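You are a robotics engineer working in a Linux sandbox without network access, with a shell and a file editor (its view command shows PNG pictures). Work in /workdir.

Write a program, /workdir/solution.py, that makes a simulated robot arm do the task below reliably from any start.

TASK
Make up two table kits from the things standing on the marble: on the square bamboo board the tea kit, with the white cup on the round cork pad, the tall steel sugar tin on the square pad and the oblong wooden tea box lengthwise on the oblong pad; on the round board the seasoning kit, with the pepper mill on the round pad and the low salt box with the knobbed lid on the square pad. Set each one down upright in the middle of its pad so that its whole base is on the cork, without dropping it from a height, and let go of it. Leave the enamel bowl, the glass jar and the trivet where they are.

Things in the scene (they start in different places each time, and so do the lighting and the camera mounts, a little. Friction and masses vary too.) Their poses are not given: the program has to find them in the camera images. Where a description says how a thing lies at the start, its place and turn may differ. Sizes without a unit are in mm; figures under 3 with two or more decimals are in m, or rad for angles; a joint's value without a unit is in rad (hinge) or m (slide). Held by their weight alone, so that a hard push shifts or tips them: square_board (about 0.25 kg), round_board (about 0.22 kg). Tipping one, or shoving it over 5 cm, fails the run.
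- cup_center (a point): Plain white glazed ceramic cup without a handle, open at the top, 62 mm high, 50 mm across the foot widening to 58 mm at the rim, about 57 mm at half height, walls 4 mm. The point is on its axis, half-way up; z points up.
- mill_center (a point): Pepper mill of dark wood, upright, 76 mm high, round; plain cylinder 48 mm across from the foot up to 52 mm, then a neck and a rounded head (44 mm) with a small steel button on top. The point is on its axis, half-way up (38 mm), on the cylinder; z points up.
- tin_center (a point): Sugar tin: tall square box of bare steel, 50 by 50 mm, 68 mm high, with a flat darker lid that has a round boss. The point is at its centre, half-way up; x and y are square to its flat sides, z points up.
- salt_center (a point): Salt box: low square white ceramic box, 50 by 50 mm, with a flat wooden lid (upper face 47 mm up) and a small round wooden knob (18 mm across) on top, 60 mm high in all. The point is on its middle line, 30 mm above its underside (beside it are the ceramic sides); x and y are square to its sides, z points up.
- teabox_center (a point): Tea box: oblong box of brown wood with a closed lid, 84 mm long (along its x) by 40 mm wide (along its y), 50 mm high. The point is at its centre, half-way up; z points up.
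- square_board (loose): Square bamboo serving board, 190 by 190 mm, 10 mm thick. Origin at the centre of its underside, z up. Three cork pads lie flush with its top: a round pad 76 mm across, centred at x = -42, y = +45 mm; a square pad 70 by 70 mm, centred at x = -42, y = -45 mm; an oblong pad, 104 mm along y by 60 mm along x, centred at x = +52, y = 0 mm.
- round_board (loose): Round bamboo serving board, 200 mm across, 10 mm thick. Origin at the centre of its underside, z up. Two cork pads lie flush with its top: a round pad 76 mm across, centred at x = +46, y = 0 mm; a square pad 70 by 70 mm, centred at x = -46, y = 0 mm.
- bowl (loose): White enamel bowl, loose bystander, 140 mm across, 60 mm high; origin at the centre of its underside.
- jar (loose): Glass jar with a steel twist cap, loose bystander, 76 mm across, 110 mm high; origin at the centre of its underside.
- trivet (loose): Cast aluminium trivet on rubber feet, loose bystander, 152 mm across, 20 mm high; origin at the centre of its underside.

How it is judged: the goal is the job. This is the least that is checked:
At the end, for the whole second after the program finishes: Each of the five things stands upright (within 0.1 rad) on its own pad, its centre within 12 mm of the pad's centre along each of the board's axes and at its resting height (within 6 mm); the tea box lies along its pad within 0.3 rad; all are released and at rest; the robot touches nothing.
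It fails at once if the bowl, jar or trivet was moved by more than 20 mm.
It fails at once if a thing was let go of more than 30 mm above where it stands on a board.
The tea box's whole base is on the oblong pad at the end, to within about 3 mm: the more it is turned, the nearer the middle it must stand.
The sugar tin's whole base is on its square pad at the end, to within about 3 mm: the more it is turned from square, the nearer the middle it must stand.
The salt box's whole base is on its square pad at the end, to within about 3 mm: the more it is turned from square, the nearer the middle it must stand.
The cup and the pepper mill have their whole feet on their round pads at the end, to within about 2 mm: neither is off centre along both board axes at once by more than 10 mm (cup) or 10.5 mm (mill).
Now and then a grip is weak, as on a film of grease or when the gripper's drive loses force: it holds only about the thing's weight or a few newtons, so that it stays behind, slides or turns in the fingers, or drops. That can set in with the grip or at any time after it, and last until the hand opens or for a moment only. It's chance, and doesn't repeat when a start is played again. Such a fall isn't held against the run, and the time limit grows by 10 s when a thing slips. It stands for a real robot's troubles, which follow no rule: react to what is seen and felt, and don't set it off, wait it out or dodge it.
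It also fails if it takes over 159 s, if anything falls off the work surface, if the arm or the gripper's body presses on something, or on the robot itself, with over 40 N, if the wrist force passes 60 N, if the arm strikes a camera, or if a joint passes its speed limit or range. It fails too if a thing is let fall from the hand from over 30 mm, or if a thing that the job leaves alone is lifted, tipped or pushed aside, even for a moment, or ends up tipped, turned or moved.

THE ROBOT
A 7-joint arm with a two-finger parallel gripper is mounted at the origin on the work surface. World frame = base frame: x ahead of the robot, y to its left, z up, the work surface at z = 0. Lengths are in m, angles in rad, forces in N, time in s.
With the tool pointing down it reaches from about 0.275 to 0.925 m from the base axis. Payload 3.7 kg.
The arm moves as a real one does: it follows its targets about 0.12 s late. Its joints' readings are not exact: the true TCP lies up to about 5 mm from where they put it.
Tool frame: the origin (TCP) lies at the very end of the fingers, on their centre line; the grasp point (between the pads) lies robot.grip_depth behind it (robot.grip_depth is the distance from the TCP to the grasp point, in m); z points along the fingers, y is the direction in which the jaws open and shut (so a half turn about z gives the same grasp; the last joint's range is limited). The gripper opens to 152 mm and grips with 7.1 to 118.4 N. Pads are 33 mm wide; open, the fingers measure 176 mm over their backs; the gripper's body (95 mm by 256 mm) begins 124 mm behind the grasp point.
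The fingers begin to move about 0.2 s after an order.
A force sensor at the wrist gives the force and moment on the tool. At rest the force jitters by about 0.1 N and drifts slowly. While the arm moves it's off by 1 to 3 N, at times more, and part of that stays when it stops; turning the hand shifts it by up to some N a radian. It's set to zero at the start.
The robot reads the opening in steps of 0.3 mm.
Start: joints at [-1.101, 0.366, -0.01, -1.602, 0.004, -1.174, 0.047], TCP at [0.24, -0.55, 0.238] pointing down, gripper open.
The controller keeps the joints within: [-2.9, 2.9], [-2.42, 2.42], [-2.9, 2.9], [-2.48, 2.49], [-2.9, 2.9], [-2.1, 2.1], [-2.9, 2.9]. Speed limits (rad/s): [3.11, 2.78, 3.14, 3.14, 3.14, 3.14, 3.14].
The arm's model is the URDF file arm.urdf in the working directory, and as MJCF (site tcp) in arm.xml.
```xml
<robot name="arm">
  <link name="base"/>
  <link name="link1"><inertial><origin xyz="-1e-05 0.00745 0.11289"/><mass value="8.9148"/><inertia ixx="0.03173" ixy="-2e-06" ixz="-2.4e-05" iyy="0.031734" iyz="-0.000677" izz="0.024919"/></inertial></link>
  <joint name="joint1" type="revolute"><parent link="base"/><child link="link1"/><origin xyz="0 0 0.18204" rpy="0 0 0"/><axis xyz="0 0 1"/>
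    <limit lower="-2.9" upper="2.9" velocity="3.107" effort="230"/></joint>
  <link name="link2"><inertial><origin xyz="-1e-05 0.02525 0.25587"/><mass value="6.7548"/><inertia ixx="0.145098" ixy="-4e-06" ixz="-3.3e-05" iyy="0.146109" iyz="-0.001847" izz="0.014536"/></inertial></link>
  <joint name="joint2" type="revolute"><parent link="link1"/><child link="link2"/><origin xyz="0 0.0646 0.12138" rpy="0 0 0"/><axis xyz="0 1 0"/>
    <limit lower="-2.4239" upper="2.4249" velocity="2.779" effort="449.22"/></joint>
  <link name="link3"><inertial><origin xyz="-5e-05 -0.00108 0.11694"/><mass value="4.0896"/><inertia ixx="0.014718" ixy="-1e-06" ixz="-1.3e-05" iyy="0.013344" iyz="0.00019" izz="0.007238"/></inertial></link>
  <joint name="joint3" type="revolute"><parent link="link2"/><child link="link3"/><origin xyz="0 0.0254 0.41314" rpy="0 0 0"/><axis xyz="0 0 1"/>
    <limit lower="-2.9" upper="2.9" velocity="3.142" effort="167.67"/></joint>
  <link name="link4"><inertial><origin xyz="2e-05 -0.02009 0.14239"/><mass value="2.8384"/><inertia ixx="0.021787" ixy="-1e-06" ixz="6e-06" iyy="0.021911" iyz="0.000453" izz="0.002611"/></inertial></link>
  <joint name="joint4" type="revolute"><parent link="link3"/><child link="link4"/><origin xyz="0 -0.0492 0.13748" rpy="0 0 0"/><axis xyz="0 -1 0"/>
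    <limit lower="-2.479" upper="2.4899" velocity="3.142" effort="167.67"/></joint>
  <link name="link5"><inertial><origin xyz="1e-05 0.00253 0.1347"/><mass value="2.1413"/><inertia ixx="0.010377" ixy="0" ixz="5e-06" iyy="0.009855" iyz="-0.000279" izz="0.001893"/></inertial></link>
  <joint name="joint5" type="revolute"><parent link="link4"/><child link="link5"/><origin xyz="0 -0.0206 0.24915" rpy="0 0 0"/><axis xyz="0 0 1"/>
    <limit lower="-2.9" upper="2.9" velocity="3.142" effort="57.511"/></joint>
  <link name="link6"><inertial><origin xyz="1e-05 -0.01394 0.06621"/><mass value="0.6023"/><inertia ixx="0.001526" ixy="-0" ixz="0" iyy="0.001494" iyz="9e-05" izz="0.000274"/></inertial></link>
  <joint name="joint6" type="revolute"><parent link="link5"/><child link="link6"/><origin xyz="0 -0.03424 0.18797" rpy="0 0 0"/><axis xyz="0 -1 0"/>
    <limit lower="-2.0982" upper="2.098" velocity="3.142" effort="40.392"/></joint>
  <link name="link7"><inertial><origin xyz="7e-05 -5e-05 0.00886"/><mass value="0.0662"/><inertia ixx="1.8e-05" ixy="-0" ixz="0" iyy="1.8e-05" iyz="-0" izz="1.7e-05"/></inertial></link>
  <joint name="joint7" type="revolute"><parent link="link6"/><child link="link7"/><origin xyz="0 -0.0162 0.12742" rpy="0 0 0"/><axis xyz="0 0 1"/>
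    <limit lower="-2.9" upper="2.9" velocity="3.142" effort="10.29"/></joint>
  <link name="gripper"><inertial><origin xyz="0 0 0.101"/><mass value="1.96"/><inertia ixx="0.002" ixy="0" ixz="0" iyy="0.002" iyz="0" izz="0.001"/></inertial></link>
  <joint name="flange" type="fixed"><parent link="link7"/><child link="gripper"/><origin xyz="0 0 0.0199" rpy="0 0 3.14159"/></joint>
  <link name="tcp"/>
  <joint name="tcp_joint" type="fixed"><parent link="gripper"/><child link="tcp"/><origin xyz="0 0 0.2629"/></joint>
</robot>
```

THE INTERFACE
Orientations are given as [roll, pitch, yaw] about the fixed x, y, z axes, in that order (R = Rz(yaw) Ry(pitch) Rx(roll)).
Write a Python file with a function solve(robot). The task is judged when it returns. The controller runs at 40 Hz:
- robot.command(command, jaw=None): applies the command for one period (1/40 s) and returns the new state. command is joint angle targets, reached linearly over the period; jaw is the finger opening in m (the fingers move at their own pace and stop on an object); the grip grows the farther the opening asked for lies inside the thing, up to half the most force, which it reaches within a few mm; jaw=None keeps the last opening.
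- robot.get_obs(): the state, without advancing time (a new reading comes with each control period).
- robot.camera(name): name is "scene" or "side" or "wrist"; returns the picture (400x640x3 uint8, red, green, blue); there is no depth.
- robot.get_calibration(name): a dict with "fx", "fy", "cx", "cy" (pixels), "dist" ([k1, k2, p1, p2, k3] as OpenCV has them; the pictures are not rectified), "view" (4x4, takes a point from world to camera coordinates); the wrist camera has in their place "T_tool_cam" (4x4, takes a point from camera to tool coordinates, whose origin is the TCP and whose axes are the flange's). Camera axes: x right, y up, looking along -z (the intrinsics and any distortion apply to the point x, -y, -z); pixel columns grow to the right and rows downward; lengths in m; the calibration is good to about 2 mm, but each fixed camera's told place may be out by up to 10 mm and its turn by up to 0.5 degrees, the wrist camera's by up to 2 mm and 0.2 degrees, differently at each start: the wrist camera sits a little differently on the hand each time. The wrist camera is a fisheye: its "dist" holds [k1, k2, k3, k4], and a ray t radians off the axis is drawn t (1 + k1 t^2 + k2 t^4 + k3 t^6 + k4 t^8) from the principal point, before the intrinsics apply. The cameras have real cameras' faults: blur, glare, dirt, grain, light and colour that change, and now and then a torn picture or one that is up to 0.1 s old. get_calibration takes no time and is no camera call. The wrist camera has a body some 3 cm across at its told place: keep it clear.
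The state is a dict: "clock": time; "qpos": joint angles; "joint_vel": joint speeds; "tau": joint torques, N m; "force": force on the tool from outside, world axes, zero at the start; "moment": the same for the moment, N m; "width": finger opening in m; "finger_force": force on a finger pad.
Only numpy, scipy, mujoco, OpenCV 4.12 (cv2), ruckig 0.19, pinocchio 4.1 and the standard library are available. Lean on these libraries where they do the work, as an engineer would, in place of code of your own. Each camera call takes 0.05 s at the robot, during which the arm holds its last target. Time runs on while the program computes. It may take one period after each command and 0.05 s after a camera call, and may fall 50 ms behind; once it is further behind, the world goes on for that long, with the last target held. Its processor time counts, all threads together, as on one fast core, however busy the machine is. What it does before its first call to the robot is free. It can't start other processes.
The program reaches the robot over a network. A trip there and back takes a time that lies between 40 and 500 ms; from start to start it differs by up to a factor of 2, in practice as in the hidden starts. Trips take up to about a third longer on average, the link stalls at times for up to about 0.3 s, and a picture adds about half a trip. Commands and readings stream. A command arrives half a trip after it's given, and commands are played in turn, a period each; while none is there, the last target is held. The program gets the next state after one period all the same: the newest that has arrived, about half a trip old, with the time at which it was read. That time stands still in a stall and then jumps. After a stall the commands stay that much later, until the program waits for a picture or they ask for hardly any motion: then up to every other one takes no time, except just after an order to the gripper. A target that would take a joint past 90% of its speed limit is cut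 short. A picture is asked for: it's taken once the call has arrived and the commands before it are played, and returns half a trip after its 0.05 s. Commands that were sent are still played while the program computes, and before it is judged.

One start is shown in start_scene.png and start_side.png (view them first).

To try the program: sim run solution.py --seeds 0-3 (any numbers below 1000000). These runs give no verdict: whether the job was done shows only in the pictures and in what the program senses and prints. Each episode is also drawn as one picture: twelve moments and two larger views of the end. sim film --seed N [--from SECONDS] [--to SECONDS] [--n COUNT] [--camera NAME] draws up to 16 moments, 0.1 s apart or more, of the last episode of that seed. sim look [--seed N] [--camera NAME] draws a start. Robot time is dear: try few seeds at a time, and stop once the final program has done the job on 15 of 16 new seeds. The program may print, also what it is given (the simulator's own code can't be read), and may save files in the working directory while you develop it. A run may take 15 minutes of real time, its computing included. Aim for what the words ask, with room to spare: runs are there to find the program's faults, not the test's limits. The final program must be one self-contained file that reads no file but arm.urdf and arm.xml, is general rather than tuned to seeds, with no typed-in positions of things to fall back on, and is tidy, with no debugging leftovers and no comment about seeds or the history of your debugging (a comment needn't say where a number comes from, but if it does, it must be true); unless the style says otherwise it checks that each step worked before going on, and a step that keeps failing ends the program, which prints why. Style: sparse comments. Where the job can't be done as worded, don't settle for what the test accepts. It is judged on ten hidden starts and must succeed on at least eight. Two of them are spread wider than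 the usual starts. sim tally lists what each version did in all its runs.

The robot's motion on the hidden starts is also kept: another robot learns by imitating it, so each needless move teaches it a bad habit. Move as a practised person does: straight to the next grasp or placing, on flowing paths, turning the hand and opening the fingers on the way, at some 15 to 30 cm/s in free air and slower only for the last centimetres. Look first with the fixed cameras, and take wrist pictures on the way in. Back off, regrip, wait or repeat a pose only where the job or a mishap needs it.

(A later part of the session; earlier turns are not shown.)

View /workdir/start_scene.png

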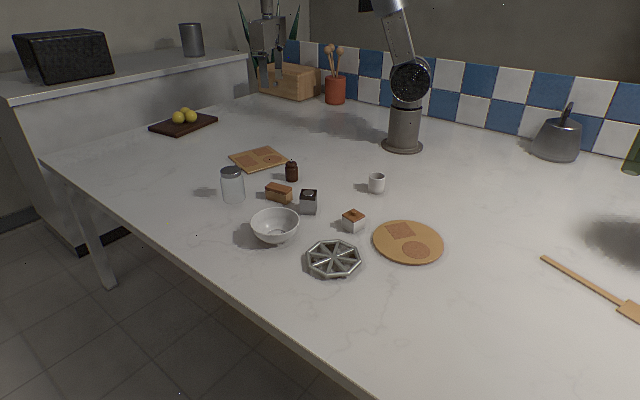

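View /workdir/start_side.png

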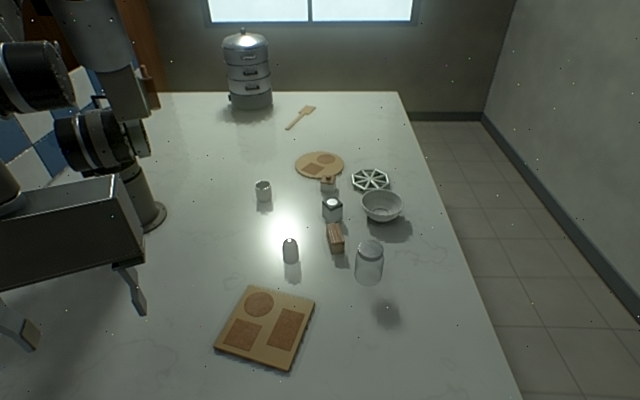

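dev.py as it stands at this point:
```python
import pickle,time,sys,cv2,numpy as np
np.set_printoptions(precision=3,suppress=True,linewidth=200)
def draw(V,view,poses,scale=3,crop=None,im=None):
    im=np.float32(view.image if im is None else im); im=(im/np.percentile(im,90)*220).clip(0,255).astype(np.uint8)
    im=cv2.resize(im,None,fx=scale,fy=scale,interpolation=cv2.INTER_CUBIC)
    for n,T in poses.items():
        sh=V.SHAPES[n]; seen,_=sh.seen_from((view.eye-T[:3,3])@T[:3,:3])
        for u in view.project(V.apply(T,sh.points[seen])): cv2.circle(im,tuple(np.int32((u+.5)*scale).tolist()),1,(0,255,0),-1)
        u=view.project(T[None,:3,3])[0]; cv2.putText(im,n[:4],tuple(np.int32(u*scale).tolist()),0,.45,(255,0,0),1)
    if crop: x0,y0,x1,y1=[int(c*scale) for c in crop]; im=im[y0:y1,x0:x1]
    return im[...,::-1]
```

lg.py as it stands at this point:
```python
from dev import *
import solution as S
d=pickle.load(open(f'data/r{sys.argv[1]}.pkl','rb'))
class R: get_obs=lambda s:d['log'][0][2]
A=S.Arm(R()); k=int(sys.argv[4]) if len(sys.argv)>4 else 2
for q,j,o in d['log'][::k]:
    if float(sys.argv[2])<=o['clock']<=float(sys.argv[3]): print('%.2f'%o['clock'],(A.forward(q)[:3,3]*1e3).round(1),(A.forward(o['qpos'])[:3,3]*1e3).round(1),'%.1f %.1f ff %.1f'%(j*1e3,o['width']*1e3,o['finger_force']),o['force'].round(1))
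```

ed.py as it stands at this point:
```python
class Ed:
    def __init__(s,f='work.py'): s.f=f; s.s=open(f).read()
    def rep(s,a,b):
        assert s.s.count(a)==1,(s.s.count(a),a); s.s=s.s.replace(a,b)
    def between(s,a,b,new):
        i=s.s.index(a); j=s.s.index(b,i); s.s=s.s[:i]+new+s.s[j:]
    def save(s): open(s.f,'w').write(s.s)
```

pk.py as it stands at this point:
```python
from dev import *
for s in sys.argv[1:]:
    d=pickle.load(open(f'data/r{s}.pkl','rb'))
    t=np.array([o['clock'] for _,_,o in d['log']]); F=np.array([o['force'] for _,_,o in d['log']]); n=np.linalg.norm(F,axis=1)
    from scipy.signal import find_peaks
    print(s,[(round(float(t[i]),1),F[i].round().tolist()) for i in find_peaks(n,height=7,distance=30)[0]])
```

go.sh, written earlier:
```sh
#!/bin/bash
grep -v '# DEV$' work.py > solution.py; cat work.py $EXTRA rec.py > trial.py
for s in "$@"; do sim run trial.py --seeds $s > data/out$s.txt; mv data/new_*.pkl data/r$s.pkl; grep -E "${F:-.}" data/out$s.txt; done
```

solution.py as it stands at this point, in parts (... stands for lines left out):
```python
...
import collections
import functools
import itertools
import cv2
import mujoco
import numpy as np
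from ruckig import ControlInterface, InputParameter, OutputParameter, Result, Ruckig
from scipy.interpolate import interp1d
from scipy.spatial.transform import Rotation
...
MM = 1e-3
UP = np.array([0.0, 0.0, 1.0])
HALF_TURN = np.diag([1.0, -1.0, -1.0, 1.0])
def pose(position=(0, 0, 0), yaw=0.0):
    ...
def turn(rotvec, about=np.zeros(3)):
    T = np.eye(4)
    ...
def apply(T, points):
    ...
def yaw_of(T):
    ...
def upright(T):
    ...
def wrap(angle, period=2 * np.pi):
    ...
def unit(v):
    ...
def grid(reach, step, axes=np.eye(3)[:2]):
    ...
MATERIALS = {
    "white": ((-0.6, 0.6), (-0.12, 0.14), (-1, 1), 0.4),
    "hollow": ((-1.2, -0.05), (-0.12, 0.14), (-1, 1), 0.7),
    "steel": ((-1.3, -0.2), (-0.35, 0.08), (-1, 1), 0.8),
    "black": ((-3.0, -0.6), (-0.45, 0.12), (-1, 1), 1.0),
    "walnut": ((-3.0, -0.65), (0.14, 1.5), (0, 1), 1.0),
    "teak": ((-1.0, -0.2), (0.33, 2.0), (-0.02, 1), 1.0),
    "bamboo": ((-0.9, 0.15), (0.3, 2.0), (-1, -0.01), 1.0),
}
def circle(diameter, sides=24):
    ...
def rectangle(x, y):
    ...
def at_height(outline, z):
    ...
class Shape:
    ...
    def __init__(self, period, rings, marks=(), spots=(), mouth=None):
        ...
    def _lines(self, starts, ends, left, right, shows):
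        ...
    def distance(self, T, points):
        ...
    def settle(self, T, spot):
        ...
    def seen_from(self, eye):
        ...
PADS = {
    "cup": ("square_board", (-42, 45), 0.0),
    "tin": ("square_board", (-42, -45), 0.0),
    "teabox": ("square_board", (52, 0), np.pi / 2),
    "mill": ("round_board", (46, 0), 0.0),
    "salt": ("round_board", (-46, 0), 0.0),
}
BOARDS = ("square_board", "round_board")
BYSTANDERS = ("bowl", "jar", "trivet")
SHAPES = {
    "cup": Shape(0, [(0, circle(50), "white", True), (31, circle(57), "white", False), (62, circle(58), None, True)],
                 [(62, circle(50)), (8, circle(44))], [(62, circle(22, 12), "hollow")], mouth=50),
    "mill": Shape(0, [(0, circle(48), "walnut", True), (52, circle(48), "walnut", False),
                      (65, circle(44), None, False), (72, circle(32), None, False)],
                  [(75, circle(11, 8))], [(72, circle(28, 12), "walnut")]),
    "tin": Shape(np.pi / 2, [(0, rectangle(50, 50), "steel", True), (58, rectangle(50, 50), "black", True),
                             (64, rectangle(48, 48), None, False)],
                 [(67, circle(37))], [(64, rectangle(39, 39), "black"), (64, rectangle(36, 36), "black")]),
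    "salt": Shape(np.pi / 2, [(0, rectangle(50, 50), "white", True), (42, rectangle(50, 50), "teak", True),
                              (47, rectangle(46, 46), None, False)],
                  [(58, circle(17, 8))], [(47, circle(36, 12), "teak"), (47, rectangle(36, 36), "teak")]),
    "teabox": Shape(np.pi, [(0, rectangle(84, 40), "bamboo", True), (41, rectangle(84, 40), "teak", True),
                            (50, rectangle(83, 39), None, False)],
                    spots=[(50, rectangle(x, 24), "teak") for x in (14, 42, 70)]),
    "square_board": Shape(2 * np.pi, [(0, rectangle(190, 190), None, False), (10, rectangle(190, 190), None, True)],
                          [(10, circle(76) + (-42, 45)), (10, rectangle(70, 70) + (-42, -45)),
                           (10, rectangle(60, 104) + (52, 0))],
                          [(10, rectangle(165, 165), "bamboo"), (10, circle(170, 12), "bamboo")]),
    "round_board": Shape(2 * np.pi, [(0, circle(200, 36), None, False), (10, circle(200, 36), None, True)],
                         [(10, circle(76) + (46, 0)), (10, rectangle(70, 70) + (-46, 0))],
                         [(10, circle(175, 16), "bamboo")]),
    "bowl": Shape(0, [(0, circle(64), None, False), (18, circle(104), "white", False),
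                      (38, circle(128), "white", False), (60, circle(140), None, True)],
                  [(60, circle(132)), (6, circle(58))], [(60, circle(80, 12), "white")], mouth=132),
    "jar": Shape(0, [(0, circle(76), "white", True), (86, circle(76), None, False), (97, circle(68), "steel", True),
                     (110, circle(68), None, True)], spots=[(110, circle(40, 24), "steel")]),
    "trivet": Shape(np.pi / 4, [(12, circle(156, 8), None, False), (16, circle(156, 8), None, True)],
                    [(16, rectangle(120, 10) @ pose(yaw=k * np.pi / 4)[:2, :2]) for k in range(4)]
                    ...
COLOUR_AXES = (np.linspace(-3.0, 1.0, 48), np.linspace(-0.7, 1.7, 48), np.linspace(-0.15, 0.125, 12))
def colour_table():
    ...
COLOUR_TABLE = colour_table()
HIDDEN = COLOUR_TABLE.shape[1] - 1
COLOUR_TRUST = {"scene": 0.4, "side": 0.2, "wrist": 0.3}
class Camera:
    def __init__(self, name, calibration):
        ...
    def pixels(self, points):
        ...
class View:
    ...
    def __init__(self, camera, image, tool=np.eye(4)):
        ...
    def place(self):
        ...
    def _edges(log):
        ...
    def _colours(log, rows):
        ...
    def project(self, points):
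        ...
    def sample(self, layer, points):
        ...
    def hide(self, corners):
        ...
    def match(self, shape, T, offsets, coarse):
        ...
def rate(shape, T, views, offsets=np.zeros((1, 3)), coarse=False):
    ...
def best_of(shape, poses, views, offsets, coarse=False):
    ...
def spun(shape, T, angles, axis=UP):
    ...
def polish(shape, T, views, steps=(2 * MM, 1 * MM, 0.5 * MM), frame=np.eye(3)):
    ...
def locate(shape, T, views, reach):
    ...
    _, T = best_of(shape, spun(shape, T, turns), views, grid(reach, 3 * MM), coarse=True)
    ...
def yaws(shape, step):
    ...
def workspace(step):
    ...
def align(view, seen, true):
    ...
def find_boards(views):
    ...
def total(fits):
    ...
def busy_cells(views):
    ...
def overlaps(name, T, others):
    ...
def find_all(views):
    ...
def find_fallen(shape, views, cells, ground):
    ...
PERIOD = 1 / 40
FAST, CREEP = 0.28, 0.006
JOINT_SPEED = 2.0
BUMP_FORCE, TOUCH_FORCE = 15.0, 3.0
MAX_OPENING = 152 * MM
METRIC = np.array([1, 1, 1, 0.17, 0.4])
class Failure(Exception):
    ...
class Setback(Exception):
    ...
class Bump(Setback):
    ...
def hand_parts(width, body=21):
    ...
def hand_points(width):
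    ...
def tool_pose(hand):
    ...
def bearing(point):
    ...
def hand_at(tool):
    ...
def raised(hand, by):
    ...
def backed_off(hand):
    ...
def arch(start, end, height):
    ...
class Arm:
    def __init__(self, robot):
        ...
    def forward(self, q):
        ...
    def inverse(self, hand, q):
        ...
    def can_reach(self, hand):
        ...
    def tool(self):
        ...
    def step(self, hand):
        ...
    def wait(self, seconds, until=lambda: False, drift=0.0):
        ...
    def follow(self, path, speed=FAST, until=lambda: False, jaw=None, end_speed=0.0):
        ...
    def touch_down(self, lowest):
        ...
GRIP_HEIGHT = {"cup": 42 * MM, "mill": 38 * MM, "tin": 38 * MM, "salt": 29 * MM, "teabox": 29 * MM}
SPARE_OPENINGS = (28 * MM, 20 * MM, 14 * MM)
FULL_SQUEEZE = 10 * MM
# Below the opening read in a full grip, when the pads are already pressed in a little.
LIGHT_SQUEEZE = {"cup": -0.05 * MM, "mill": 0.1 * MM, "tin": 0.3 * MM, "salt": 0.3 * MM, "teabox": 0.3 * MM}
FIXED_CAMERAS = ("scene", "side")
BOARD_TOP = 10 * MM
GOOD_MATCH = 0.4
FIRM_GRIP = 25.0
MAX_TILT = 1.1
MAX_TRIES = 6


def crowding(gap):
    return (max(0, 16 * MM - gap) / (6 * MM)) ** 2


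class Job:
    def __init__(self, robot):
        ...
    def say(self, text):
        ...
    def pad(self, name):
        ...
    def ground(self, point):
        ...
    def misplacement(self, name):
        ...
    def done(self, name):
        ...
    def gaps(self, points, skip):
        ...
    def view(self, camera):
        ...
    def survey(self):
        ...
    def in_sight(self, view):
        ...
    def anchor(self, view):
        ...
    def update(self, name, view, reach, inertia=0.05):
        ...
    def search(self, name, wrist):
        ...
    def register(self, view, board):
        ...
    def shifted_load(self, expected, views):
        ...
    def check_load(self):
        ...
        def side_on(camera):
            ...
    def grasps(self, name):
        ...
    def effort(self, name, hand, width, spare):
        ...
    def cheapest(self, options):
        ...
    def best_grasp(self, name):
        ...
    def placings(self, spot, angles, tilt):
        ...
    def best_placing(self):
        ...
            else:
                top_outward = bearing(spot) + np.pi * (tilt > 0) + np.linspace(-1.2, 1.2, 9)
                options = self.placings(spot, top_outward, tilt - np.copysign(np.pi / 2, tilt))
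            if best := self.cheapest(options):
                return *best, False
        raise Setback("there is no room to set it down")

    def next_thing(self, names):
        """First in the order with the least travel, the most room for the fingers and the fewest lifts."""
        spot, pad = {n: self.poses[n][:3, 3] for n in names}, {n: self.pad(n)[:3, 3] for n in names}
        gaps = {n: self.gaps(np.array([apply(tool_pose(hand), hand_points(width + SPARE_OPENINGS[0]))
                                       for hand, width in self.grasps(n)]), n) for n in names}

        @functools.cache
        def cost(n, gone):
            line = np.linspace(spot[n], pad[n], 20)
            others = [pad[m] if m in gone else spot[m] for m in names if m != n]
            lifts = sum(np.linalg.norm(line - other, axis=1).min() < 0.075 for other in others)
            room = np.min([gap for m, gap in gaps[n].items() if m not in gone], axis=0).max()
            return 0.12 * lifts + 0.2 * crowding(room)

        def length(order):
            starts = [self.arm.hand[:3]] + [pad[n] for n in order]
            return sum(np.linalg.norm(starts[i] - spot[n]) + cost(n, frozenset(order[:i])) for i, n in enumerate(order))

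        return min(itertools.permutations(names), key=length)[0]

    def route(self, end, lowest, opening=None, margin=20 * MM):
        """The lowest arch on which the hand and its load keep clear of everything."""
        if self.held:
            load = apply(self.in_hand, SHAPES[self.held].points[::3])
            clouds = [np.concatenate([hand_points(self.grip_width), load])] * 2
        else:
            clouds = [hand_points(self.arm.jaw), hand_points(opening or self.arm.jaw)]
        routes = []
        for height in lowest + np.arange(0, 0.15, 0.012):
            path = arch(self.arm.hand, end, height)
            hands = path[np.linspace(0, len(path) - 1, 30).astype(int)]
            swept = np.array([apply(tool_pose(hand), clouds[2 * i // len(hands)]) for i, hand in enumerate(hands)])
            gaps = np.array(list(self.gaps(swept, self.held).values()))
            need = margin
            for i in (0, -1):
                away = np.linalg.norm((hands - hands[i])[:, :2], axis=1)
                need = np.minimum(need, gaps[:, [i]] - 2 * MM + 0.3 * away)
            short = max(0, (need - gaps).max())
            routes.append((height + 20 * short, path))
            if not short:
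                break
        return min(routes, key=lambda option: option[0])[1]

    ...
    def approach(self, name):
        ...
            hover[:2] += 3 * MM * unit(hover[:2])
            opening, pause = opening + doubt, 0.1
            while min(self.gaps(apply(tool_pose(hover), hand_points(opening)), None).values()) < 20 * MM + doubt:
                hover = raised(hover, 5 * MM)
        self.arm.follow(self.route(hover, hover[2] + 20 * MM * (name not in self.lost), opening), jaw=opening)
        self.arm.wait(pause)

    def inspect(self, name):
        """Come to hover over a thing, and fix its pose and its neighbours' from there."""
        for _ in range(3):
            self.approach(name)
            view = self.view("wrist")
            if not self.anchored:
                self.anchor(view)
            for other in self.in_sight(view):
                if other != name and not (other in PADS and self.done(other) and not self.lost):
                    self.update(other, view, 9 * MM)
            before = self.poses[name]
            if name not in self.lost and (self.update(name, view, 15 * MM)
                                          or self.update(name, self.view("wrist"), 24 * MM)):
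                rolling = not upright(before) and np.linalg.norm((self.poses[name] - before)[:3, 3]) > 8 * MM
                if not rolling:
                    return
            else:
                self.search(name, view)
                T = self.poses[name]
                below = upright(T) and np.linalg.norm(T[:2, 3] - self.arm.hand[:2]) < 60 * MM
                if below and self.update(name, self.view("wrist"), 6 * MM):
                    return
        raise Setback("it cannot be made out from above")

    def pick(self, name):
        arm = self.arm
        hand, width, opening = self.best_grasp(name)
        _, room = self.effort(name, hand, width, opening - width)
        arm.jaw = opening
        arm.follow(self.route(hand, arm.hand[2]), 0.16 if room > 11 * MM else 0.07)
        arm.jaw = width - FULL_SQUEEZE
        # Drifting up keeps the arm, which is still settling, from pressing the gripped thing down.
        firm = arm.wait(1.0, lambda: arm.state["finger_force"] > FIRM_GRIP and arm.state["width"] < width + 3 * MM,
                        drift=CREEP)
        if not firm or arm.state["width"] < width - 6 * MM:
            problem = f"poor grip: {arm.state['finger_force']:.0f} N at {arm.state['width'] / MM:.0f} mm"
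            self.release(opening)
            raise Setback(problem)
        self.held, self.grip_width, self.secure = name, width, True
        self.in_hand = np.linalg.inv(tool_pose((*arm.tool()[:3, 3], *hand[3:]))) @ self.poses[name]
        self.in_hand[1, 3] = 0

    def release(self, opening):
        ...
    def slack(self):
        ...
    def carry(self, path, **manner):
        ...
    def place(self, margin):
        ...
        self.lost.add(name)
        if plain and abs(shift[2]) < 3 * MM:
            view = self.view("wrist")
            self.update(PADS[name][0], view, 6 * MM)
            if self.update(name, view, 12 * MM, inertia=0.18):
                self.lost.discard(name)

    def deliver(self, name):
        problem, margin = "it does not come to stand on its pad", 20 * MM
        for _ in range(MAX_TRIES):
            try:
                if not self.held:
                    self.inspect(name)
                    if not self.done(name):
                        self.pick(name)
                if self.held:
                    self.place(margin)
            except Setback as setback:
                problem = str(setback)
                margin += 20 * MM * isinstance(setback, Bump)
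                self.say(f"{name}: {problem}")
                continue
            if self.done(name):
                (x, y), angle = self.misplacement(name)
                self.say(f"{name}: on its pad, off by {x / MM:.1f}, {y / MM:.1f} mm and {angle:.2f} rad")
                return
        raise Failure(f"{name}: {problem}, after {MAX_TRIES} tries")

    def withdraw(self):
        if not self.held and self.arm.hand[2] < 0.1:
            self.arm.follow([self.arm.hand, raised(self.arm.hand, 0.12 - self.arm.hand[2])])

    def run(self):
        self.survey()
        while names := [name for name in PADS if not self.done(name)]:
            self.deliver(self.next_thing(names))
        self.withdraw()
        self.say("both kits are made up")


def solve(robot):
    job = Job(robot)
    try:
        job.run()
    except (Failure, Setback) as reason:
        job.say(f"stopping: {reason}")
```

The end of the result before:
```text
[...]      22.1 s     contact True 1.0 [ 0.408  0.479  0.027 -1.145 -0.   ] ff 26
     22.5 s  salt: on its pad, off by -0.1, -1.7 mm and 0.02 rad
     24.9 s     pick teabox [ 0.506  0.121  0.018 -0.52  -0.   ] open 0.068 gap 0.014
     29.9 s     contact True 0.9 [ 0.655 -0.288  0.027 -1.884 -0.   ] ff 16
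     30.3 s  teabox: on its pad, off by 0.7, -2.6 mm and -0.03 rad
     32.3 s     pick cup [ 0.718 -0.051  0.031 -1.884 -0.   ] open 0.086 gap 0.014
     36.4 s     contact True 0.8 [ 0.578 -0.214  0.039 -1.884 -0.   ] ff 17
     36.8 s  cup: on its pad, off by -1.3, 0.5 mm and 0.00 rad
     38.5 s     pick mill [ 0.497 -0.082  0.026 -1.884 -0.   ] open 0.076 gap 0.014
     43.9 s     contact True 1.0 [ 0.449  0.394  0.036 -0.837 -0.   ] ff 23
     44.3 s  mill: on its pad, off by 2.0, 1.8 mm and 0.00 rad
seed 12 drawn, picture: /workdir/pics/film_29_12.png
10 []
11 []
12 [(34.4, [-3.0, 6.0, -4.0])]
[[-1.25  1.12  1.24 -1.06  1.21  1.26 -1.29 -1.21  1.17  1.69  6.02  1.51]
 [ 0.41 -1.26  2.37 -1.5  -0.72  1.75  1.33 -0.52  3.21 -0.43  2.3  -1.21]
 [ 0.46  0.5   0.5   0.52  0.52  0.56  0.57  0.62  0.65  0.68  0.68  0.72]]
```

```bash
cd /workdir; python3 - <<'E'
from dev import *
d=pickle.load(open('data/r10.pkl','rb')); s=d['shots'][-3:]
cv2.imwrite('pics/a.png',np.hstack([cv2.resize(x,(600,560),interpolation=cv2.INTER_CUBIC) for x in (s[0][1][10:290,170:470],s[1][1][140:260,290:420],s[2][1][120:260,230:380])])[...,::-1])
E
cp data/r10.pkl data/r10cup.pkl; grep -E '^ +3[23]\.[2-4]' data/out12.txt;  python3 lg.py 12 31.5 33.3 4
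```

View /workdir/pics/a.png

```text
     32.3 s     mill 0.80 0.80 [ 3.3 -3.3]
     32.3 s     jar 0.69 0.69 [ 1.  -0.7]
     32.3 s     cup 0.64 0.64 [0. 0.]
     32.3 s     pick cup [ 0.718 -0.051  0.031 -1.884 -0.   ] open 0.086 gap 0.014
     32.3 s     route 0.097 0.097 short 0.000
31.59 [ 707.1 -102.1  116.8] [ 692.  -150.5  116.6] 86.0 86.1 ff 0.0 [-0.7 -0.4  0.7]
31.69 [714.1 -77.5 116. ] [ 700.  -123.7  119. ] 86.0 86.1 ff 0.0 [-0.8 -0.3  0.3]
31.79 [719.3 -58.8 113. ] [708.6 -97.7 121.5] 86.0 86.1 ff 0.0 [ 0.2 -0.2  0.4]
31.89 [721.4 -51.5 103.9] [715.4 -75.2 120.4] 86.0 86.1 ff 0.0 [-0.5  1.4  1.7]
31.99 [721.5 -51.2  98.1] [717.8 -59.2 113.8] 86.0 86.1 ff 0.0 [-1.2  1.9  0.9]
32.09 [721.5 -51.2  97. ] [720.7 -53.8 104.3] 86.0 86.1 ff 0.0 [-0.1  1.4 -0.4]
32.19 [721.5 -51.2  97. ] [722.5 -53.3  99.4] 86.0 86.1 ff 0.0 [-0.1  0.1 -0.8]
32.41 [721.2 -51.2  97. ] [723.6 -52.8  98.6] 86.0 86.1 ff 0.0 [0.  0.2 0.7]
32.51 [719.  -51.   95.4] [722.3 -52.3  97.7] 86.0 86.1 ff 0.0 [-0.1  0.2 -0.1]
32.58 [718.6 -51.   85.9] [721.  -52.   96.5] 86.0 86.1 ff 0.0 [0.1 0.7 0.7]
32.58 [718.5 -51.   71.3] [721.  -52.   96.5] 86.0 86.1 ff 0.0 [0.1 0.7 0.7]
32.81 [718.5 -51.   55.4] [718.6 -51.9  90.2] 86.0 86.1 ff 0.0 [-0.7 -0.3  0.2]
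32.91 [718.5 -51.   41.4] [719.8 -52.1  86.1] 86.0 86.1 ff 0.0 [-0.4  0.3  2.2]
33.01 [718.5 -51.   33.1] [719.7 -52.2  72.6] 86.0 86.1 ff 0.0 [-0.7  0.7  1.4]
33.11 [718.5 -51.   30.6] [718.3 -51.9  55. ] 86.0 86.1 ff 0.0 [-0.3  0.6  0.1]
33.21 [718.5 -51.   30.7] [717.5 -51.2  39.8] 48.0 86.1 ff 0.0 [-0.5  0.4 -0.9]
```

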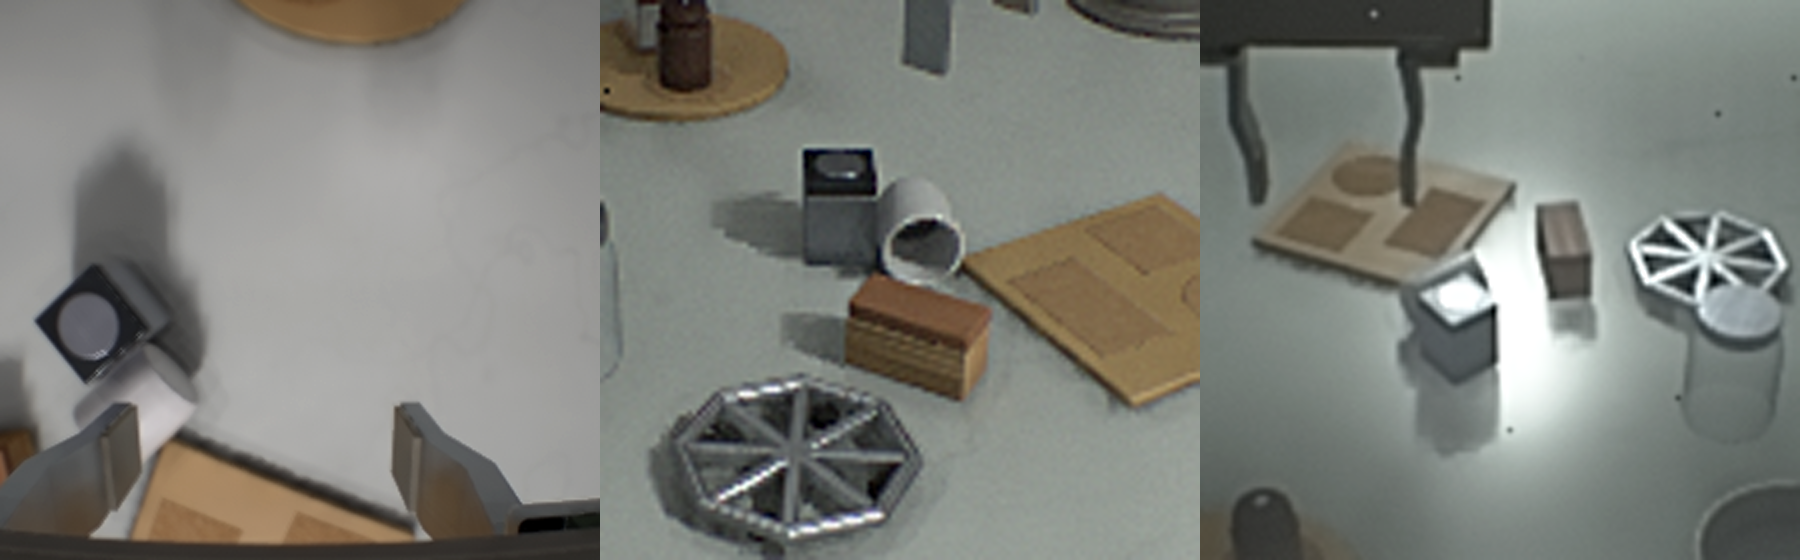

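```bash
cd /workdir; python3 - <<'E' || exit
from ed import Ed
e=Ed()
e.between("    def inspect(","    def pick(",'''    def inspect(self, name):
        """Come to hover over a thing, and fix its pose and its neighbours'. Returns whether to pick it now."""
        self.approach(name)
        view = self.view("wrist")
        if not self.anchored:
            self.anchor(view)
        for other in self.in_sight(view):
            if other != name and (self.lost or other not in PADS or not self.done(other)):
                self.update(other, view, 9 * MM)
        before = self.poses[name]
        if name not in self.lost and (self.update(name, view, 15 * MM)
                                      or self.update(name, self.view("wrist"), 24 * MM)):
            rolling = not upright(before) and np.linalg.norm((self.poses[name] - before)[:3, 3]) > 8 * MM
            return not rolling and not self.done(name)
        self.search(name, view)
        below = upright(self.poses[name]) and np.linalg.norm(self.poses[name][:2, 3] - self.arm.hand[:2]) < 60 * MM
        return below and self.update(name, self.view("wrist"), 6 * MM) and self.next_thing() == name

''')
e.rep('''    def next_thing(self, names):
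        """First in the order with the least travel, the most room for the fingers and the fewest lifts."""
''','''    def next_thing(self):
        """First in the order with the least travel, the most room for the fingers and the fewest lifts."""
        if self.held or self.lost:
            return self.held or min(self.lost)
        names = [name for name in PADS if not self.done(name)]
''')
e.rep("            return 0.12 * lifts + 0.2 * crowding(room)","            occupied = any(np.linalg.norm(pad[n] - other) < 0.075 for other in others)\n            return 0.12 * lifts + 0.2 * crowding(room) + occupied")
e.rep("key=length)[0]","key=length)[0] if names else None")
e.rep("            return sum(np.linalg.norm(starts[i] - spot[n]) + cost(n, frozenset(order[:i])) for i, n in enumerate(order))",
"            return sum(np.linalg.norm(starts[i] - spot[n]) + cost(n, frozenset(order[:i]))\n                       for i, n in enumerate(order))")
e.between("    def deliver(","def solve(",'''    def run(self):
        self.survey()
        rounds, setbacks = collections.Counter(), 0
        while name := self.next_thing():
            rounds[name] += 1
            if rounds[name] > MAX_ROUNDS:
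                raise Failure(f"{name}: still not on its pad after {MAX_ROUNDS} goes")
            try:
                if not self.held and self.inspect(name):
                    self.pick(name)
                if self.held:
                    self.place(margin=(1 + setbacks) * CLEARANCE)
            except Setback as setback:
                setbacks += 1
                if setbacks == MAX_SETBACKS:
                    raise Failure(f"{name}: {setback}, after {setbacks} setbacks in a row") from setback
                self.say(f"{name}: {setback}")
                continue
            setbacks = 0
            if self.done(name):
                (x, y), angle = self.misplacement(name)
                self.say(f"{name}: on its pad, off by {x / MM:.1f}, {y / MM:.1f} mm and {angle:.2f} rad")
        if self.arm.hand[2] < 0.09:
            self.arm.follow([self.arm.hand, raised(self.arm.hand, 0.11 - self.arm.hand[2])])
        self.say("both kits are made up")


''')
e.rep("MAX_TRIES = 6","MAX_ROUNDS, MAX_SETBACKS = 12, 4\nCLEARANCE = 20 * MM")
e.rep("margin=20 * MM","margin=CLEARANCE")
e.rep("0.16 if room > 11 * MM else 0.07","np.interp(room / MM, (2, 7, 12), (0.02, 0.07, 0.16))")
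e.save()
E
grep -v '# DEV$' work.py > solution.py; sed -n '1,60p;150,480p' solution.py
```

```bash
cd /workdir; export F='seed|peaks|:|search|Error|line'; EXTRA=drop.py ./go.sh 10 13; python3 pk.py 10 13
```

```text
"""Make up the tea kit and the seasoning kit.

Shape models are matched to the fixed cameras' pictures to find everything, and to a wrist
picture just above each grasp and each pad. Things are set down by touch and then checked.
"""
import collections
import functools
import itertools

import cv2
import mujoco
import numpy as np
from ruckig import ControlInterface, InputParameter, OutputParameter, Result, Ruckig
from scipy.interpolate import interp1d
from scipy.spatial.transform import Rotation

cv2.setNumThreads(1)

MM = 1e-3
UP = np.array([0.0, 0.0, 1.0])
HALF_TURN = np.diag([1.0, -1.0, -1.0, 1.0])


def pose(position=(0, 0, 0), yaw=0.0):
    c, s = np.cos(yaw), np.sin(yaw)
    x, y, z = position
    return np.array([[c, -s, 0, x], [s, c, 0, y], [0, 0, 1, z], [0, 0, 0, 1.0]])


def turn(rotvec, about=np.zeros(3)):
    T = np.eye(4)
    T[:3, :3] = cv2.Rodrigues(np.asarray(rotvec, float))[0]
    T[:3, 3] = about - T[:3, :3] @ about
    return T


def apply(T, points):
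    return points @ T[:3, :3].T + T[:3, 3]


def yaw_of(T):
    return np.arctan2(T[1, 0], T[0, 0])


def upright(T):
    return T[2, 2] > 0.95


def wrap(angle, period=2 * np.pi):
    return (angle + period / 2) % period - period / 2


def unit(v):
    return v / np.maximum(np.linalg.norm(v, axis=-1, keepdims=True), 1e-12)


def grid(reach, step, axes=np.eye(3)[:2]):
    ticks = np.arange(-round(reach / step), round(reach / step) + 1) * step
    return np.stack(np.meshgrid(ticks, ticks), -1).reshape(-1, 2) @ axes

        """The shift that brings the body from T to rest with its centre over the spot."""
        return spot - np.append(apply(T, self.centre)[:2], apply(T, self.corners)[:, 2].min())

    def seen_from(self, eye):
        rays = eye - self.points
        left, right = (rays * self.left).sum(1) > 0, (rays * self.right).sum(1) > 0
        edges = (left != right) | (left & self.shows)
        if self.mouth:
            p, ray = self.points[self.sunk], rays[self.sunk]
            exits = p[:, :2] + ray[:, :2] * (self.height - p[:, 2:]) / ray[:, 2:]
            edges[self.sunk] &= np.hypot(*exits.T) < self.mouth
        slant = (unit(eye - self.spots) * self.facing).sum(1)
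        return edges, np.where(slant > 0.25, slant, 0)


PADS = {
    "cup": ("square_board", (-42, 45), 0.0),
    "tin": ("square_board", (-42, -45), 0.0),
    "teabox": ("square_board", (52, 0), np.pi / 2),
    "mill": ("round_board", (46, 0), 0.0),
    "salt": ("round_board", (-46, 0), 0.0),
}
BOARDS = ("square_board", "round_board")
BYSTANDERS = ("bowl", "jar", "trivet")
SHAPES = {
    "cup": Shape(0, [(0, circle(50), "white", True), (31, circle(57), "white", False), (62, circle(58), None, True)],
                 [(62, circle(50)), (8, circle(44))], [(62, circle(22, 12), "hollow")], mouth=50),
    "mill": Shape(0, [(0, circle(48), "walnut", True), (52, circle(48), "walnut", False),
                      (65, circle(44), None, False), (72, circle(32), None, False)],
                  [(75, circle(11, 8))], [(72, circle(28, 12), "walnut")]),
    "tin": Shape(np.pi / 2, [(0, rectangle(50, 50), "steel", True), (58, rectangle(50, 50), "black", True),
                             (64, rectangle(48, 48), None, False)],
                 [(67, circle(37))], [(64, rectangle(39, 39), "black"), (64, rectangle(36, 36), "black")]),
    "salt": Shape(np.pi / 2, [(0, rectangle(50, 50), "white", True), (42, rectangle(50, 50), "teak", True),
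                              (47, rectangle(46, 46), None, False)],
                  [(58, circle(17, 8))], [(47, circle(36, 12), "teak"), (47, rectangle(36, 36), "teak")]),
    "teabox": Shape(np.pi, [(0, rectangle(84, 40), "bamboo", True), (41, rectangle(84, 40), "teak", True),
                            (50, rectangle(83, 39), None, False)],
                    spots=[(50, rectangle(x, 24), "teak") for x in (14, 42, 70)]),
    "square_board": Shape(2 * np.pi, [(0, rectangle(190, 190), None, False), (10, rectangle(190, 190), None, True)],
                          [(10, circle(76) + (-42, 45)), (10, rectangle(70, 70) + (-42, -45)),
                           (10, rectangle(60, 104) + (52, 0))],
                          [(10, rectangle(165, 165), "bamboo"), (10, circle(170, 12), "bamboo")]),
    "round_board": Shape(2 * np.pi, [(0, circle(200, 36), None, False), (10, circle(200, 36), None, True)],
                         [(10, circle(76) + (46, 0)), (10, rectangle(70, 70) + (-46, 0))],
                         [(10, circle(175, 16), "bamboo")]),
    "bowl": Shape(0, [(0, circle(64), None, False), (18, circle(104), "white", False),
                      (38, circle(128), "white", False), (60, circle(140), None, True)],
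                  [(60, circle(132)), (6, circle(58))], [(60, circle(80, 12), "white")], mouth=132),
    "jar": Shape(0, [(0, circle(76), "white", True), (86, circle(76), None, False), (97, circle(68), "steel", True),
                     (110, circle(68), None, True)], spots=[(110, circle(40, 24), "steel")]),
    "trivet": Shape(np.pi / 4, [(12, circle(156, 8), None, False), (16, circle(156, 8), None, True)],
                    [(16, rectangle(120, 10) @ pose(yaw=k * np.pi / 4)[:2, :2]) for k in range(4)]
                    + [(16, circle(138, 8))], [(16, circle(100, 12), "steel")]),
}


# ---------------------------------------------------------------- vision

COLOUR_AXES = (np.linspace(-3.0, 1.0, 48), np.linspace(-0.7, 1.7, 48), np.linspace(-0.15, 0.125, 12))


def colour_table():
    """How well each colour suits each material; the last entry is for hidden pixels."""
    colours, rows = np.meshgrid(*COLOUR_AXES, indexing="ij"), []
    for *ranges, worth in MATERIALS.values():
        miss = sum(((c - c.clip(*r)) / slack) ** 2 for c, r, slack in zip(colours, ranges, (0.25, 0.13, 0.1)))
        rows.append(np.append((worth + 0.5) * np.exp(-miss) - 0.5, 0))
    return np.float32(rows)


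COLOUR_TABLE = colour_table()
HIDDEN = COLOUR_TABLE.shape[1] - 1
COLOUR_TRUST = {"scene": 0.4, "side": 0.2, "wrist": 0.3}


class Camera:
    def __init__(self, name, calibration):
        c = calibration
        self.name, self.fisheye = name, "T_tool_cam" in c
        self.K = np.array([[c["fx"], 0, c["cx"]], [0, c["fy"], c["cy"]], [0, 0, 1]])
        self.dist = np.array(c["dist"], float)
        self.mount = (np.array(c["T_tool_cam"]) if self.fisheye else np.linalg.inv(c["view"])) @ HALF_TURN

    def pixels(self, points):
        flat = points[:, :2] / np.maximum(points[:, 2:], 0.01)
        if self.fisheye:
            return cv2.fisheye.distortPoints(flat[None], self.K, self.dist)[0]
        return flat * self.K.diagonal()[:2] + self.K[:2, 2]


class View:
    """A picture, reduced to edge directions and to colours against the marble."""

    def __init__(self, camera, image, tool=np.eye(4)):
        self.camera = camera
        self.carrier = tool if camera.fisheye else np.eye(4)
        self.place()
        if camera.fisheye:
            image = image[:288]
        else:
            image = cv2.undistort(image, camera.K, camera.dist)
        blur = 1.2 if camera.fisheye else 0.7
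        log = cv2.log(cv2.GaussianBlur(np.float32(image), (0, 0), blur) + float(2 + 0.08 * image[::8, ::8].mean()))
        self.edges = self._edges(log)
        self.colours = self._colours(log, slice(0, 26) if camera.fisheye else slice(14, 42))
        self.soft = None

    def place(self):
        self.eye = (self.carrier @ self.camera.mount)[:3, 3]
        self.inverse = np.linalg.inv(self.carrier @ self.camera.mount)

    @staticmethod
    def _edges(log):
        gx, gy = cv2.Scharr(log, -1, 1, 0, scale=1 / 32), cv2.Scharr(log, -1, 0, 1, scale=1 / 32)
        xx, xy, yy = (cv2.transform(a * b, np.ones((1, 3))) for a, b in ((gx, gx), (gx, gy), (gy, gy)))
        energy = xx + yy
        floor = 5 * np.median(energy[::4, ::4]) + 2e-4
        scale = 1 / (cv2.dilate(energy, np.ones((3, 3))) + floor)
        return cv2.merge([(xx - yy) * scale, 2 * xy * scale, np.ones_like(xx)])

    @staticmethod
    def _colours(log, rows):
        """Index into the colour table. rows: where, at an eighth of the size, most is marble."""
        colours = cv2.transform(log, np.array([[0.35, 0.45, 0.2], [1, 0, -1], [1, -2, 1]]))
        small = np.ascontiguousarray(colours[4::8, 4::8])
        usual = np.median(small[rows, 10:-10], axis=(0, 1))
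        marble = np.float32((abs(small[..., 1] - usual[1]) < 0.15) & (small[..., 0] > usual[0] - 0.6))[..., None]
        local = cv2.GaussianBlur(np.dstack([small * marble, marble]), (0, 0), 3.5)
        colours -= cv2.resize((local[..., :3] + 0.01 * usual) / (local[..., 3:] + 0.01), colours.shape[1::-1])
        index = 0
        for values, axis in zip(cv2.split(colours), COLOUR_AXES):
            steps = (values - float(axis[0])) / float(axis[1] - axis[0])
            index = index * len(axis) + np.int16(steps.clip(0, len(axis) - 1) + 0.5)
        return index

    def project(self, points):
        return self.camera.pixels(apply(self.inverse, points))

    def sample(self, layer, points):
        u, v = np.int32(self.project(points).round()).T
        return layer[v.clip(0, layer.shape[0] - 1), u.clip(0, layer.shape[1] - 1)]

    def hide(self, corners):
        """Disregard what a convex body covers."""
        hull = cv2.convexHull(np.int32(self.project(corners).round()))
        for layer, blank in ((self.edges, (0, 0, 0)), (self.colours, HIDDEN)):
            cv2.fillConvexPoly(layer, hull, blank)
            cv2.polylines(layer, [hull], True, blank, 5 if self.camera.fisheye else 2)
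        self.soft = None

    def match(self, shape, T, offsets, coarse):
        """Agreement with the shape at T moved by each offset, and the share of it that is in sight."""
        if coarse and self.soft is None:
            self.soft = cv2.GaussianBlur(self.edges, (0, 0), 1.5 if self.camera.fisheye else 0.9)
        seen, slant = shape.seen_from((self.eye - T[:3, 3]) @ T[:3, :3])
        points, lit = shape.points[seen], slant > 0
        n, m = len(points), len(offsets)
        model = apply(T, np.concatenate([shape.centre[None], points, points + shape.steps[seen], shape.spots[lit]]))
        uv = np.float32(self.project(np.concatenate([model[0] + offsets, model])))
        shifts, uv = (uv[:m] - uv[m]).T[..., None], uv[m + 1:].T
        du, dv = uv[:, n:2 * n] - uv[:, :n]
        length = np.hypot(du, dv) + 1e-6
        weights = np.stack([(dv * dv - du * du) / length, -2 * du * dv / length, length], 1) / length.sum()
        found = cv2.remap(self.soft if coarse else self.edges, *(shifts + uv[:, None, :n]), cv2.INTER_LINEAR)
        found = found.reshape(m, -1)
        score = found @ (weights * np.float32([1, 1, 0])).ravel() * (1.5 if coarse else 1)
        sight = found @ (weights * np.float32([0, 0, 1])).ravel()
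        if lit.any():
            bins = cv2.remap(self.colours, *(shifts + uv[:, None, 2 * n:]), cv2.INTER_NEAREST, borderValue=HIDDEN)
            colour = COLOUR_TABLE.ravel()[bins + shape.materials[lit] * COLOUR_TABLE.shape[1]]
            score = score + COLOUR_TRUST[self.camera.name] * (colour @ np.float32(slant[lit] / slant.sum()))
        return score, sight


def rate(shape, T, views, offsets=np.zeros((1, 3)), coarse=False):
    score, sight = np.mean([view.match(shape, T, offsets, coarse) for view in views], axis=0)
    return score / (0.3 + 0.7 * sight)


def best_of(shape, poses, views, offsets, coarse=False):
    scores = np.array([rate(shape, T, views, offsets, coarse) for T in poses])
    i, j = np.unravel_index(scores.argmax(), scores.shape)
    return scores[i, j], pose(offsets[j]) @ poses[i]


def spun(shape, T, angles, axis=UP):
    return [turn(axis * a, apply(T, shape.centre)) @ T for a in angles]


def polish(shape, T, views, steps=(2 * MM, 1 * MM, 0.5 * MM), frame=np.eye(3)):
    """Climb to the best match, sliding along the frame's first two rows and turning about its third."""
    turns = (0,) if not shape.period and abs(T[:3, 2] @ frame[2]) > 0.99 else (0, -1, 1, -2, 2)
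    for step in steps:
        poses = spun(shape, T, np.array(turns) * step * 1.5 / shape.radius, frame[2])
        score, T = best_of(shape, poses, views, grid(3 * step, step, frame[:2]))
    return score, T


def locate(shape, T, views, reach):
    turns = (0,) if not shape.period and upright(T) else np.arange(-2, 3) * 5 * MM / shape.radius
    _, T = best_of(shape, spun(shape, T, turns), views, grid(reach, 3 * MM), coarse=True)
    return polish(shape, T, views)


def yaws(shape, step):
    count = max(1, round(shape.period * shape.radius / step))
    return np.arange(count) * shape.period / count


def workspace(step):
    points = grid(0.62, step) + (0.6, 0, 0)
    return points, (points[:, 0] > 0.15) & (abs(np.hypot(*points[:, :2].T) - 0.63) < 0.39)


def align(view, seen, true):
    """Turn a fixed camera so that points it placed at `seen` come to lie at `true`."""
    rotation, _ = Rotation.align_vectors(unit(np.array(true) - view.eye), unit(np.array(seen) - view.eye))
    view.camera.mount = turn(rotation.as_rotvec(), view.eye) @ view.camera.mount
    view.place()


def find_boards(views):
    """Find both boards in each fixed view, and bring the views to agree on them."""
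    points, inside = workspace(10 * MM)
    bamboo = sum(COLOUR_TABLE[list(MATERIALS).index("bamboo")][v.sample(v.colours, points)] for v in views)
    bamboo = cv2.GaussianBlur(bamboo.reshape(round(len(points) ** 0.5), -1), (0, 0), 5).ravel()
    fits, offsets = {}, grid(36 * MM, 6 * MM)
    for spot in range(2):
        centre = points[inside][bamboo[inside].argmax()]
        inside &= np.linalg.norm(points - centre, axis=1) > 0.2
        for name in BOARDS:
            shape = SHAPES[name]
            poses = [pose(centre, a) for a in yaws(shape, 17.5 * MM)]
            rough = [[best_of(shape, [T], [v], offsets, coarse=True) for v in views] for T in poses]
            rough.sort(key=lambda each: -total(each))
            fits[name, spot] = max(([polish(shape, T, [v], (3 * MM, 1.5 * MM)) for v, (_, T) in zip(views, each)]
                                    for each in rough[:4]), key=total)
    spots = max(((0, 1), (1, 0)), key=lambda spots: sum(total(fits[key]) for key in zip(BOARDS, spots)))
    seen = np.array([[T for _, T in fits[key]] for key in zip(BOARDS, spots)])
    agreed = seen[..., :3, 3].mean(axis=1)
    for i, view in enumerate(views):
        align(view, seen[:, i, :3, 3], agreed)
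    return {name: polish(SHAPES[name], pose(agreed[i], yaw_of(seen[i, 0])), views, (3 * MM, 1.5 * MM))
            for i, name in enumerate(BOARDS)}


def total(fits):
    return sum(score for score, _ in fits)


def busy_cells(views):
    """Patches of the workspace where no view shows bare marble, as (centre, offsets)."""
    points, inside = workspace(6 * MM)
    points = points[inside]
    for view in views:
        busy = cv2.blur((view.edges[..., :2] ** 2).sum(2) + 0.2 * (1 - view.edges[..., 2]), (25, 25))
        points = points[np.maximum(*(view.sample(busy, points + UP * z) for z in (0.035, 0.09))) > 0.06]
    cells = np.floor(points / 0.1) @ (1, 100, 0)
    patches = [points[cells == cell] for cell in np.unique(cells)]
    return [(p.mean(0), p - p.mean(0)) for p in patches]


def overlaps(name, T, others):
    return any(np.linalg.norm(T[:2, 3] - S[:2, 3]) < SHAPES[name].half[1] + SHAPES[n].half[1] - 5 * MM
               for n, S in others.items())


def find_all(views):
    """Name -> (score, pose). The clearest match is taken first, and its pixels are denied to the rest."""
    found = find_boards(views)
    cells, options = busy_cells(views), {}
    for name in (*PADS, *BYSTANDERS):
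        shape = SHAPES[name]
        rough = [best_of(shape, [pose(centre, a) for a in yaws(shape, 20 * MM)], views, offsets, coarse=True)
                 for centre, offsets in cells]
        rough = [fit for fit in rough if not overlaps(name, fit[1], {n: found[n][1] for n in BOARDS})]
        rough.sort(key=lambda fit: -fit[0])
        options[name] = [polish(shape, T, views, (2 * MM,))[1] for _, T in rough[:10]]
    while options:
        taken = {n: T for n, (_, T) in found.items()}
        score, name, T = max(((rate(SHAPES[n], T, views)[0] - overlaps(n, T, taken), n, T)
                              for n in options for T in options[n]), key=lambda option: option[0])
        found[name] = polish(SHAPES[name], T, views, (1.5 * MM,))
        del options[name]
        for view in views:
            view.hide(apply(found[name][1], SHAPES[name].corners))
    return found


def find_fallen(shape, views, cells, ground):
    """The best match among all the ways a thing can come to rest. ground(point) is the spot below a point."""
    on_side = turn((0, np.pi / 2, 0))
    sides = [on_side, on_side @ pose(yaw=np.pi / 2)] if shape.period == np.pi else [on_side]
    families = [[pose(yaw=a) @ side for a in np.arange(16) * np.pi / 8] for side in sides]
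    families += [[pose(yaw=a) @ end for a in yaws(shape, 14 * MM)] for end in (np.eye(4), HALF_TURN)]
    fits = []
    for family in families:
        rough = [best_of(shape, [pose(shape.settle(T, ground(centre))) @ T for T in family], views, offsets, True)
                 for centre, offsets in cells]
        for _, T in sorted(rough, key=lambda fit: -fit[0])[:3]:
            T = pose(shape.settle(T, ground(apply(T, shape.centre)))) @ T
            fits += [locate(shape, S, views, 12 * MM) for S in spun(shape, T, (0, np.pi))]
    return max(fits, key=lambda fit: fit[0] - 0.03 * (1 - fit[1][2, 2]) ** 2, default=(0, None))


# ---------------------------------------------------------------- motion

PERIOD = 1 / 40
FAST, CREEP = 0.28, 0.006
JOINT_SPEED = 2.0
BUMP_FORCE, TOUCH_FORCE = 15.0, 3.0
MAX_OPENING = 152 * MM
METRIC = np.array([1, 1, 1, 0.17, 0.4])


class Failure(Exception):
    """The job cannot go on."""


class Setback(Exception):
    """A step did not work, and may be tried again."""


class Bump(Setback):
    """The hand met something on its way."""


def hand_parts(width, body=21):
    """Corners of the blocks that make up the fingers and the gripper's body, in the tool frame.
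```

```text
seed 10: ran (89.3 s, 4.41 s of it while the program computed)
  peaks (forces smoothed over 0.04 s; joint_speed as a share of its limit): {'wrist_N': 16.02, 'joint_speed': 0.53}
  printed:
      7.3 s  salt: it slipped out of the fingers
      9.0 s     search salt [0.53] [ 0.512 -0.163  0.   ] [0. 0. 1.] [ 1.   -0.02  0.  ]
     13.9 s  salt: it has shifted in the fingers
     18.0 s     search salt [0.64] [ 0.394 -0.283  0.01 ] [0. 0. 1.] [0.45 0.89 0.  ]
     18.2 s  salt: on its pad, off by 1.5, 0.3 mm and 0.03 rad
     23.1 s  mill: it slipped out of the fingers
     24.8 s     search mill [-0.07, 0.61] [ 0.509 -0.157  0.024] [-0.82  0.57  0.  ] [-0.  0. -1.]
     37.1 s     search mill [0.71] [ 0.552 -0.122  0.024] [0.51 0.86 0.  ] [ 0.  0. -1.]
     49.8 s     search mill [0.73] [ 0.447 -0.204  0.01 ] [0. 0. 1.] [1. 0. 0.]
     50.0 s  mill: on its pad, off by 2.8, -4.8 mm and 0.00 rad
     54.3 s  cup: it slipped out of the fingers
     56.0 s     search cup [0.54] [0.456 0.114 0.   ] [0. 0. 1.] [1. 0. 0.]
     62.4 s  cup: on its pad, off by 0.7, 1.8 mm and 0.00 rad
     67.8 s  teabox: it slipped out of the fingers
     69.4 s     search teabox [0.63] [0.518 0.256 0.01 ] [0. 0. 1.] [-0.25 -0.97  0.  ]
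     73.9 s  teabox: on its pad, off by -2.1, -2.1 mm and -0.03 rad
     79.0 s  tin: it slipped out of the fingers
     80.7 s     search tin [0.23, 0.73] [0.382 0.108 0.   ] [0. 0. 1.] [ 0.94 -0.34  0.  ]
     87.0 s  tin: on its pad, off by 3.1, -0.4 mm and 0.02 rad
seed 10 drawn, picture: /workdir/pics/film_30_10.png
seed 13: ran (108.82 s, 7.64 s of it while the program computed)
  peaks (forces smoothed over 0.04 s; joint_speed as a share of its limit): {'wrist_N': 22.18, 'joint_speed': 0.56}
  printed:
      8.0 s  tin: it slipped out of the fingers
      9.7 s     search tin [0.16, 0.4, 0.4] [ 0.395 -0.169  0.035] [-1.   -0.04  0.  ] [-0. -0. -1.]
     18.0 s  teabox: it slipped out of the fingers
     19.5 s     search teabox [0.66] [ 0.454 -0.214  0.01 ] [0. 0. 1.] [0.22 0.98 0.  ]
     24.6 s  teabox: on its pad, off by 0.4, -1.7 mm and -0.04 rad
     34.4 s     search tin [0.69] [ 0.259 -0.333  0.025] [-0.58 -0.81  0.  ] [-0. -0. -1.]
     46.1 s     search tin [0.63] [ 0.37  -0.249  0.01 ] [0. 0. 1.] [0.21 0.98 0.  ]
     46.4 s  tin: on its pad, off by 1.3, -6.1 mm and -0.02 rad
     50.9 s  cup: it slipped out of the fingers
     52.5 s     search cup [0.54] [ 0.408 -0.132  0.01 ] [0. 0. 1.] [1. 0. 0.]
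     56.8 s  cup: on its pad, off by -0.7, -0.2 mm and 0.00 rad
     61.6 s  mill: it slipped out of the fingers
     63.3 s     search mill [0.12, 0.72] [0.544 0.249 0.024] [0.82 0.57 0.  ] [ 0.  0. -1.]
     74.9 s     search mill [0.75] [0.48  0.126 0.024] [0.82 0.57 0.  ] [ 0.  0. -1.]
     87.2 s     search mill [0.71] [0.499 0.322 0.01 ] [0. 0. 1.] [1. 0. 0.]
     87.4 s  mill: on its pad, off by -1.7, 2.9 mm and 0.00 rad
     91.6 s  salt: it slipped out of the fingers
     93.1 s     search salt [0.56, 0.56] [0.689 0.19  0.025] [-0.71  0.71  0.  ] [-0.  0. -1.]
    107.1 s     search salt [0.65] [0.49 0.41 0.01] [0. 0. 1.] [1.   0.08 0.  ]
    107.3 s  salt: on its pad, off by -2.9, 0.2 mm and 0.03 rad
seed 13 drawn, picture: /workdir/pics/film_31_13.png
10 [(15.9, [-2.0, -0.0, 8.0]), (35.0, [-1.0, -0.0, 11.0]), (46.9, [-3.0, -2.0, 12.0]), (62.2, [-2.0, 1.0, 16.0])]
13 [(16.9, [7.0, 2.0, 1.0]), (32.4, [-1.0, 2.0, 23.0]), (43.2, [1.0, 4.0, 12.0]), (69.8, [5.0, 6.0, 3.0]), (73.1, [-2.0, 0.0, 17.0]), (83.9, [-0.0, -4.0, 8.0]), (104.2, [-2.0, -4.0, 12.0])]
```

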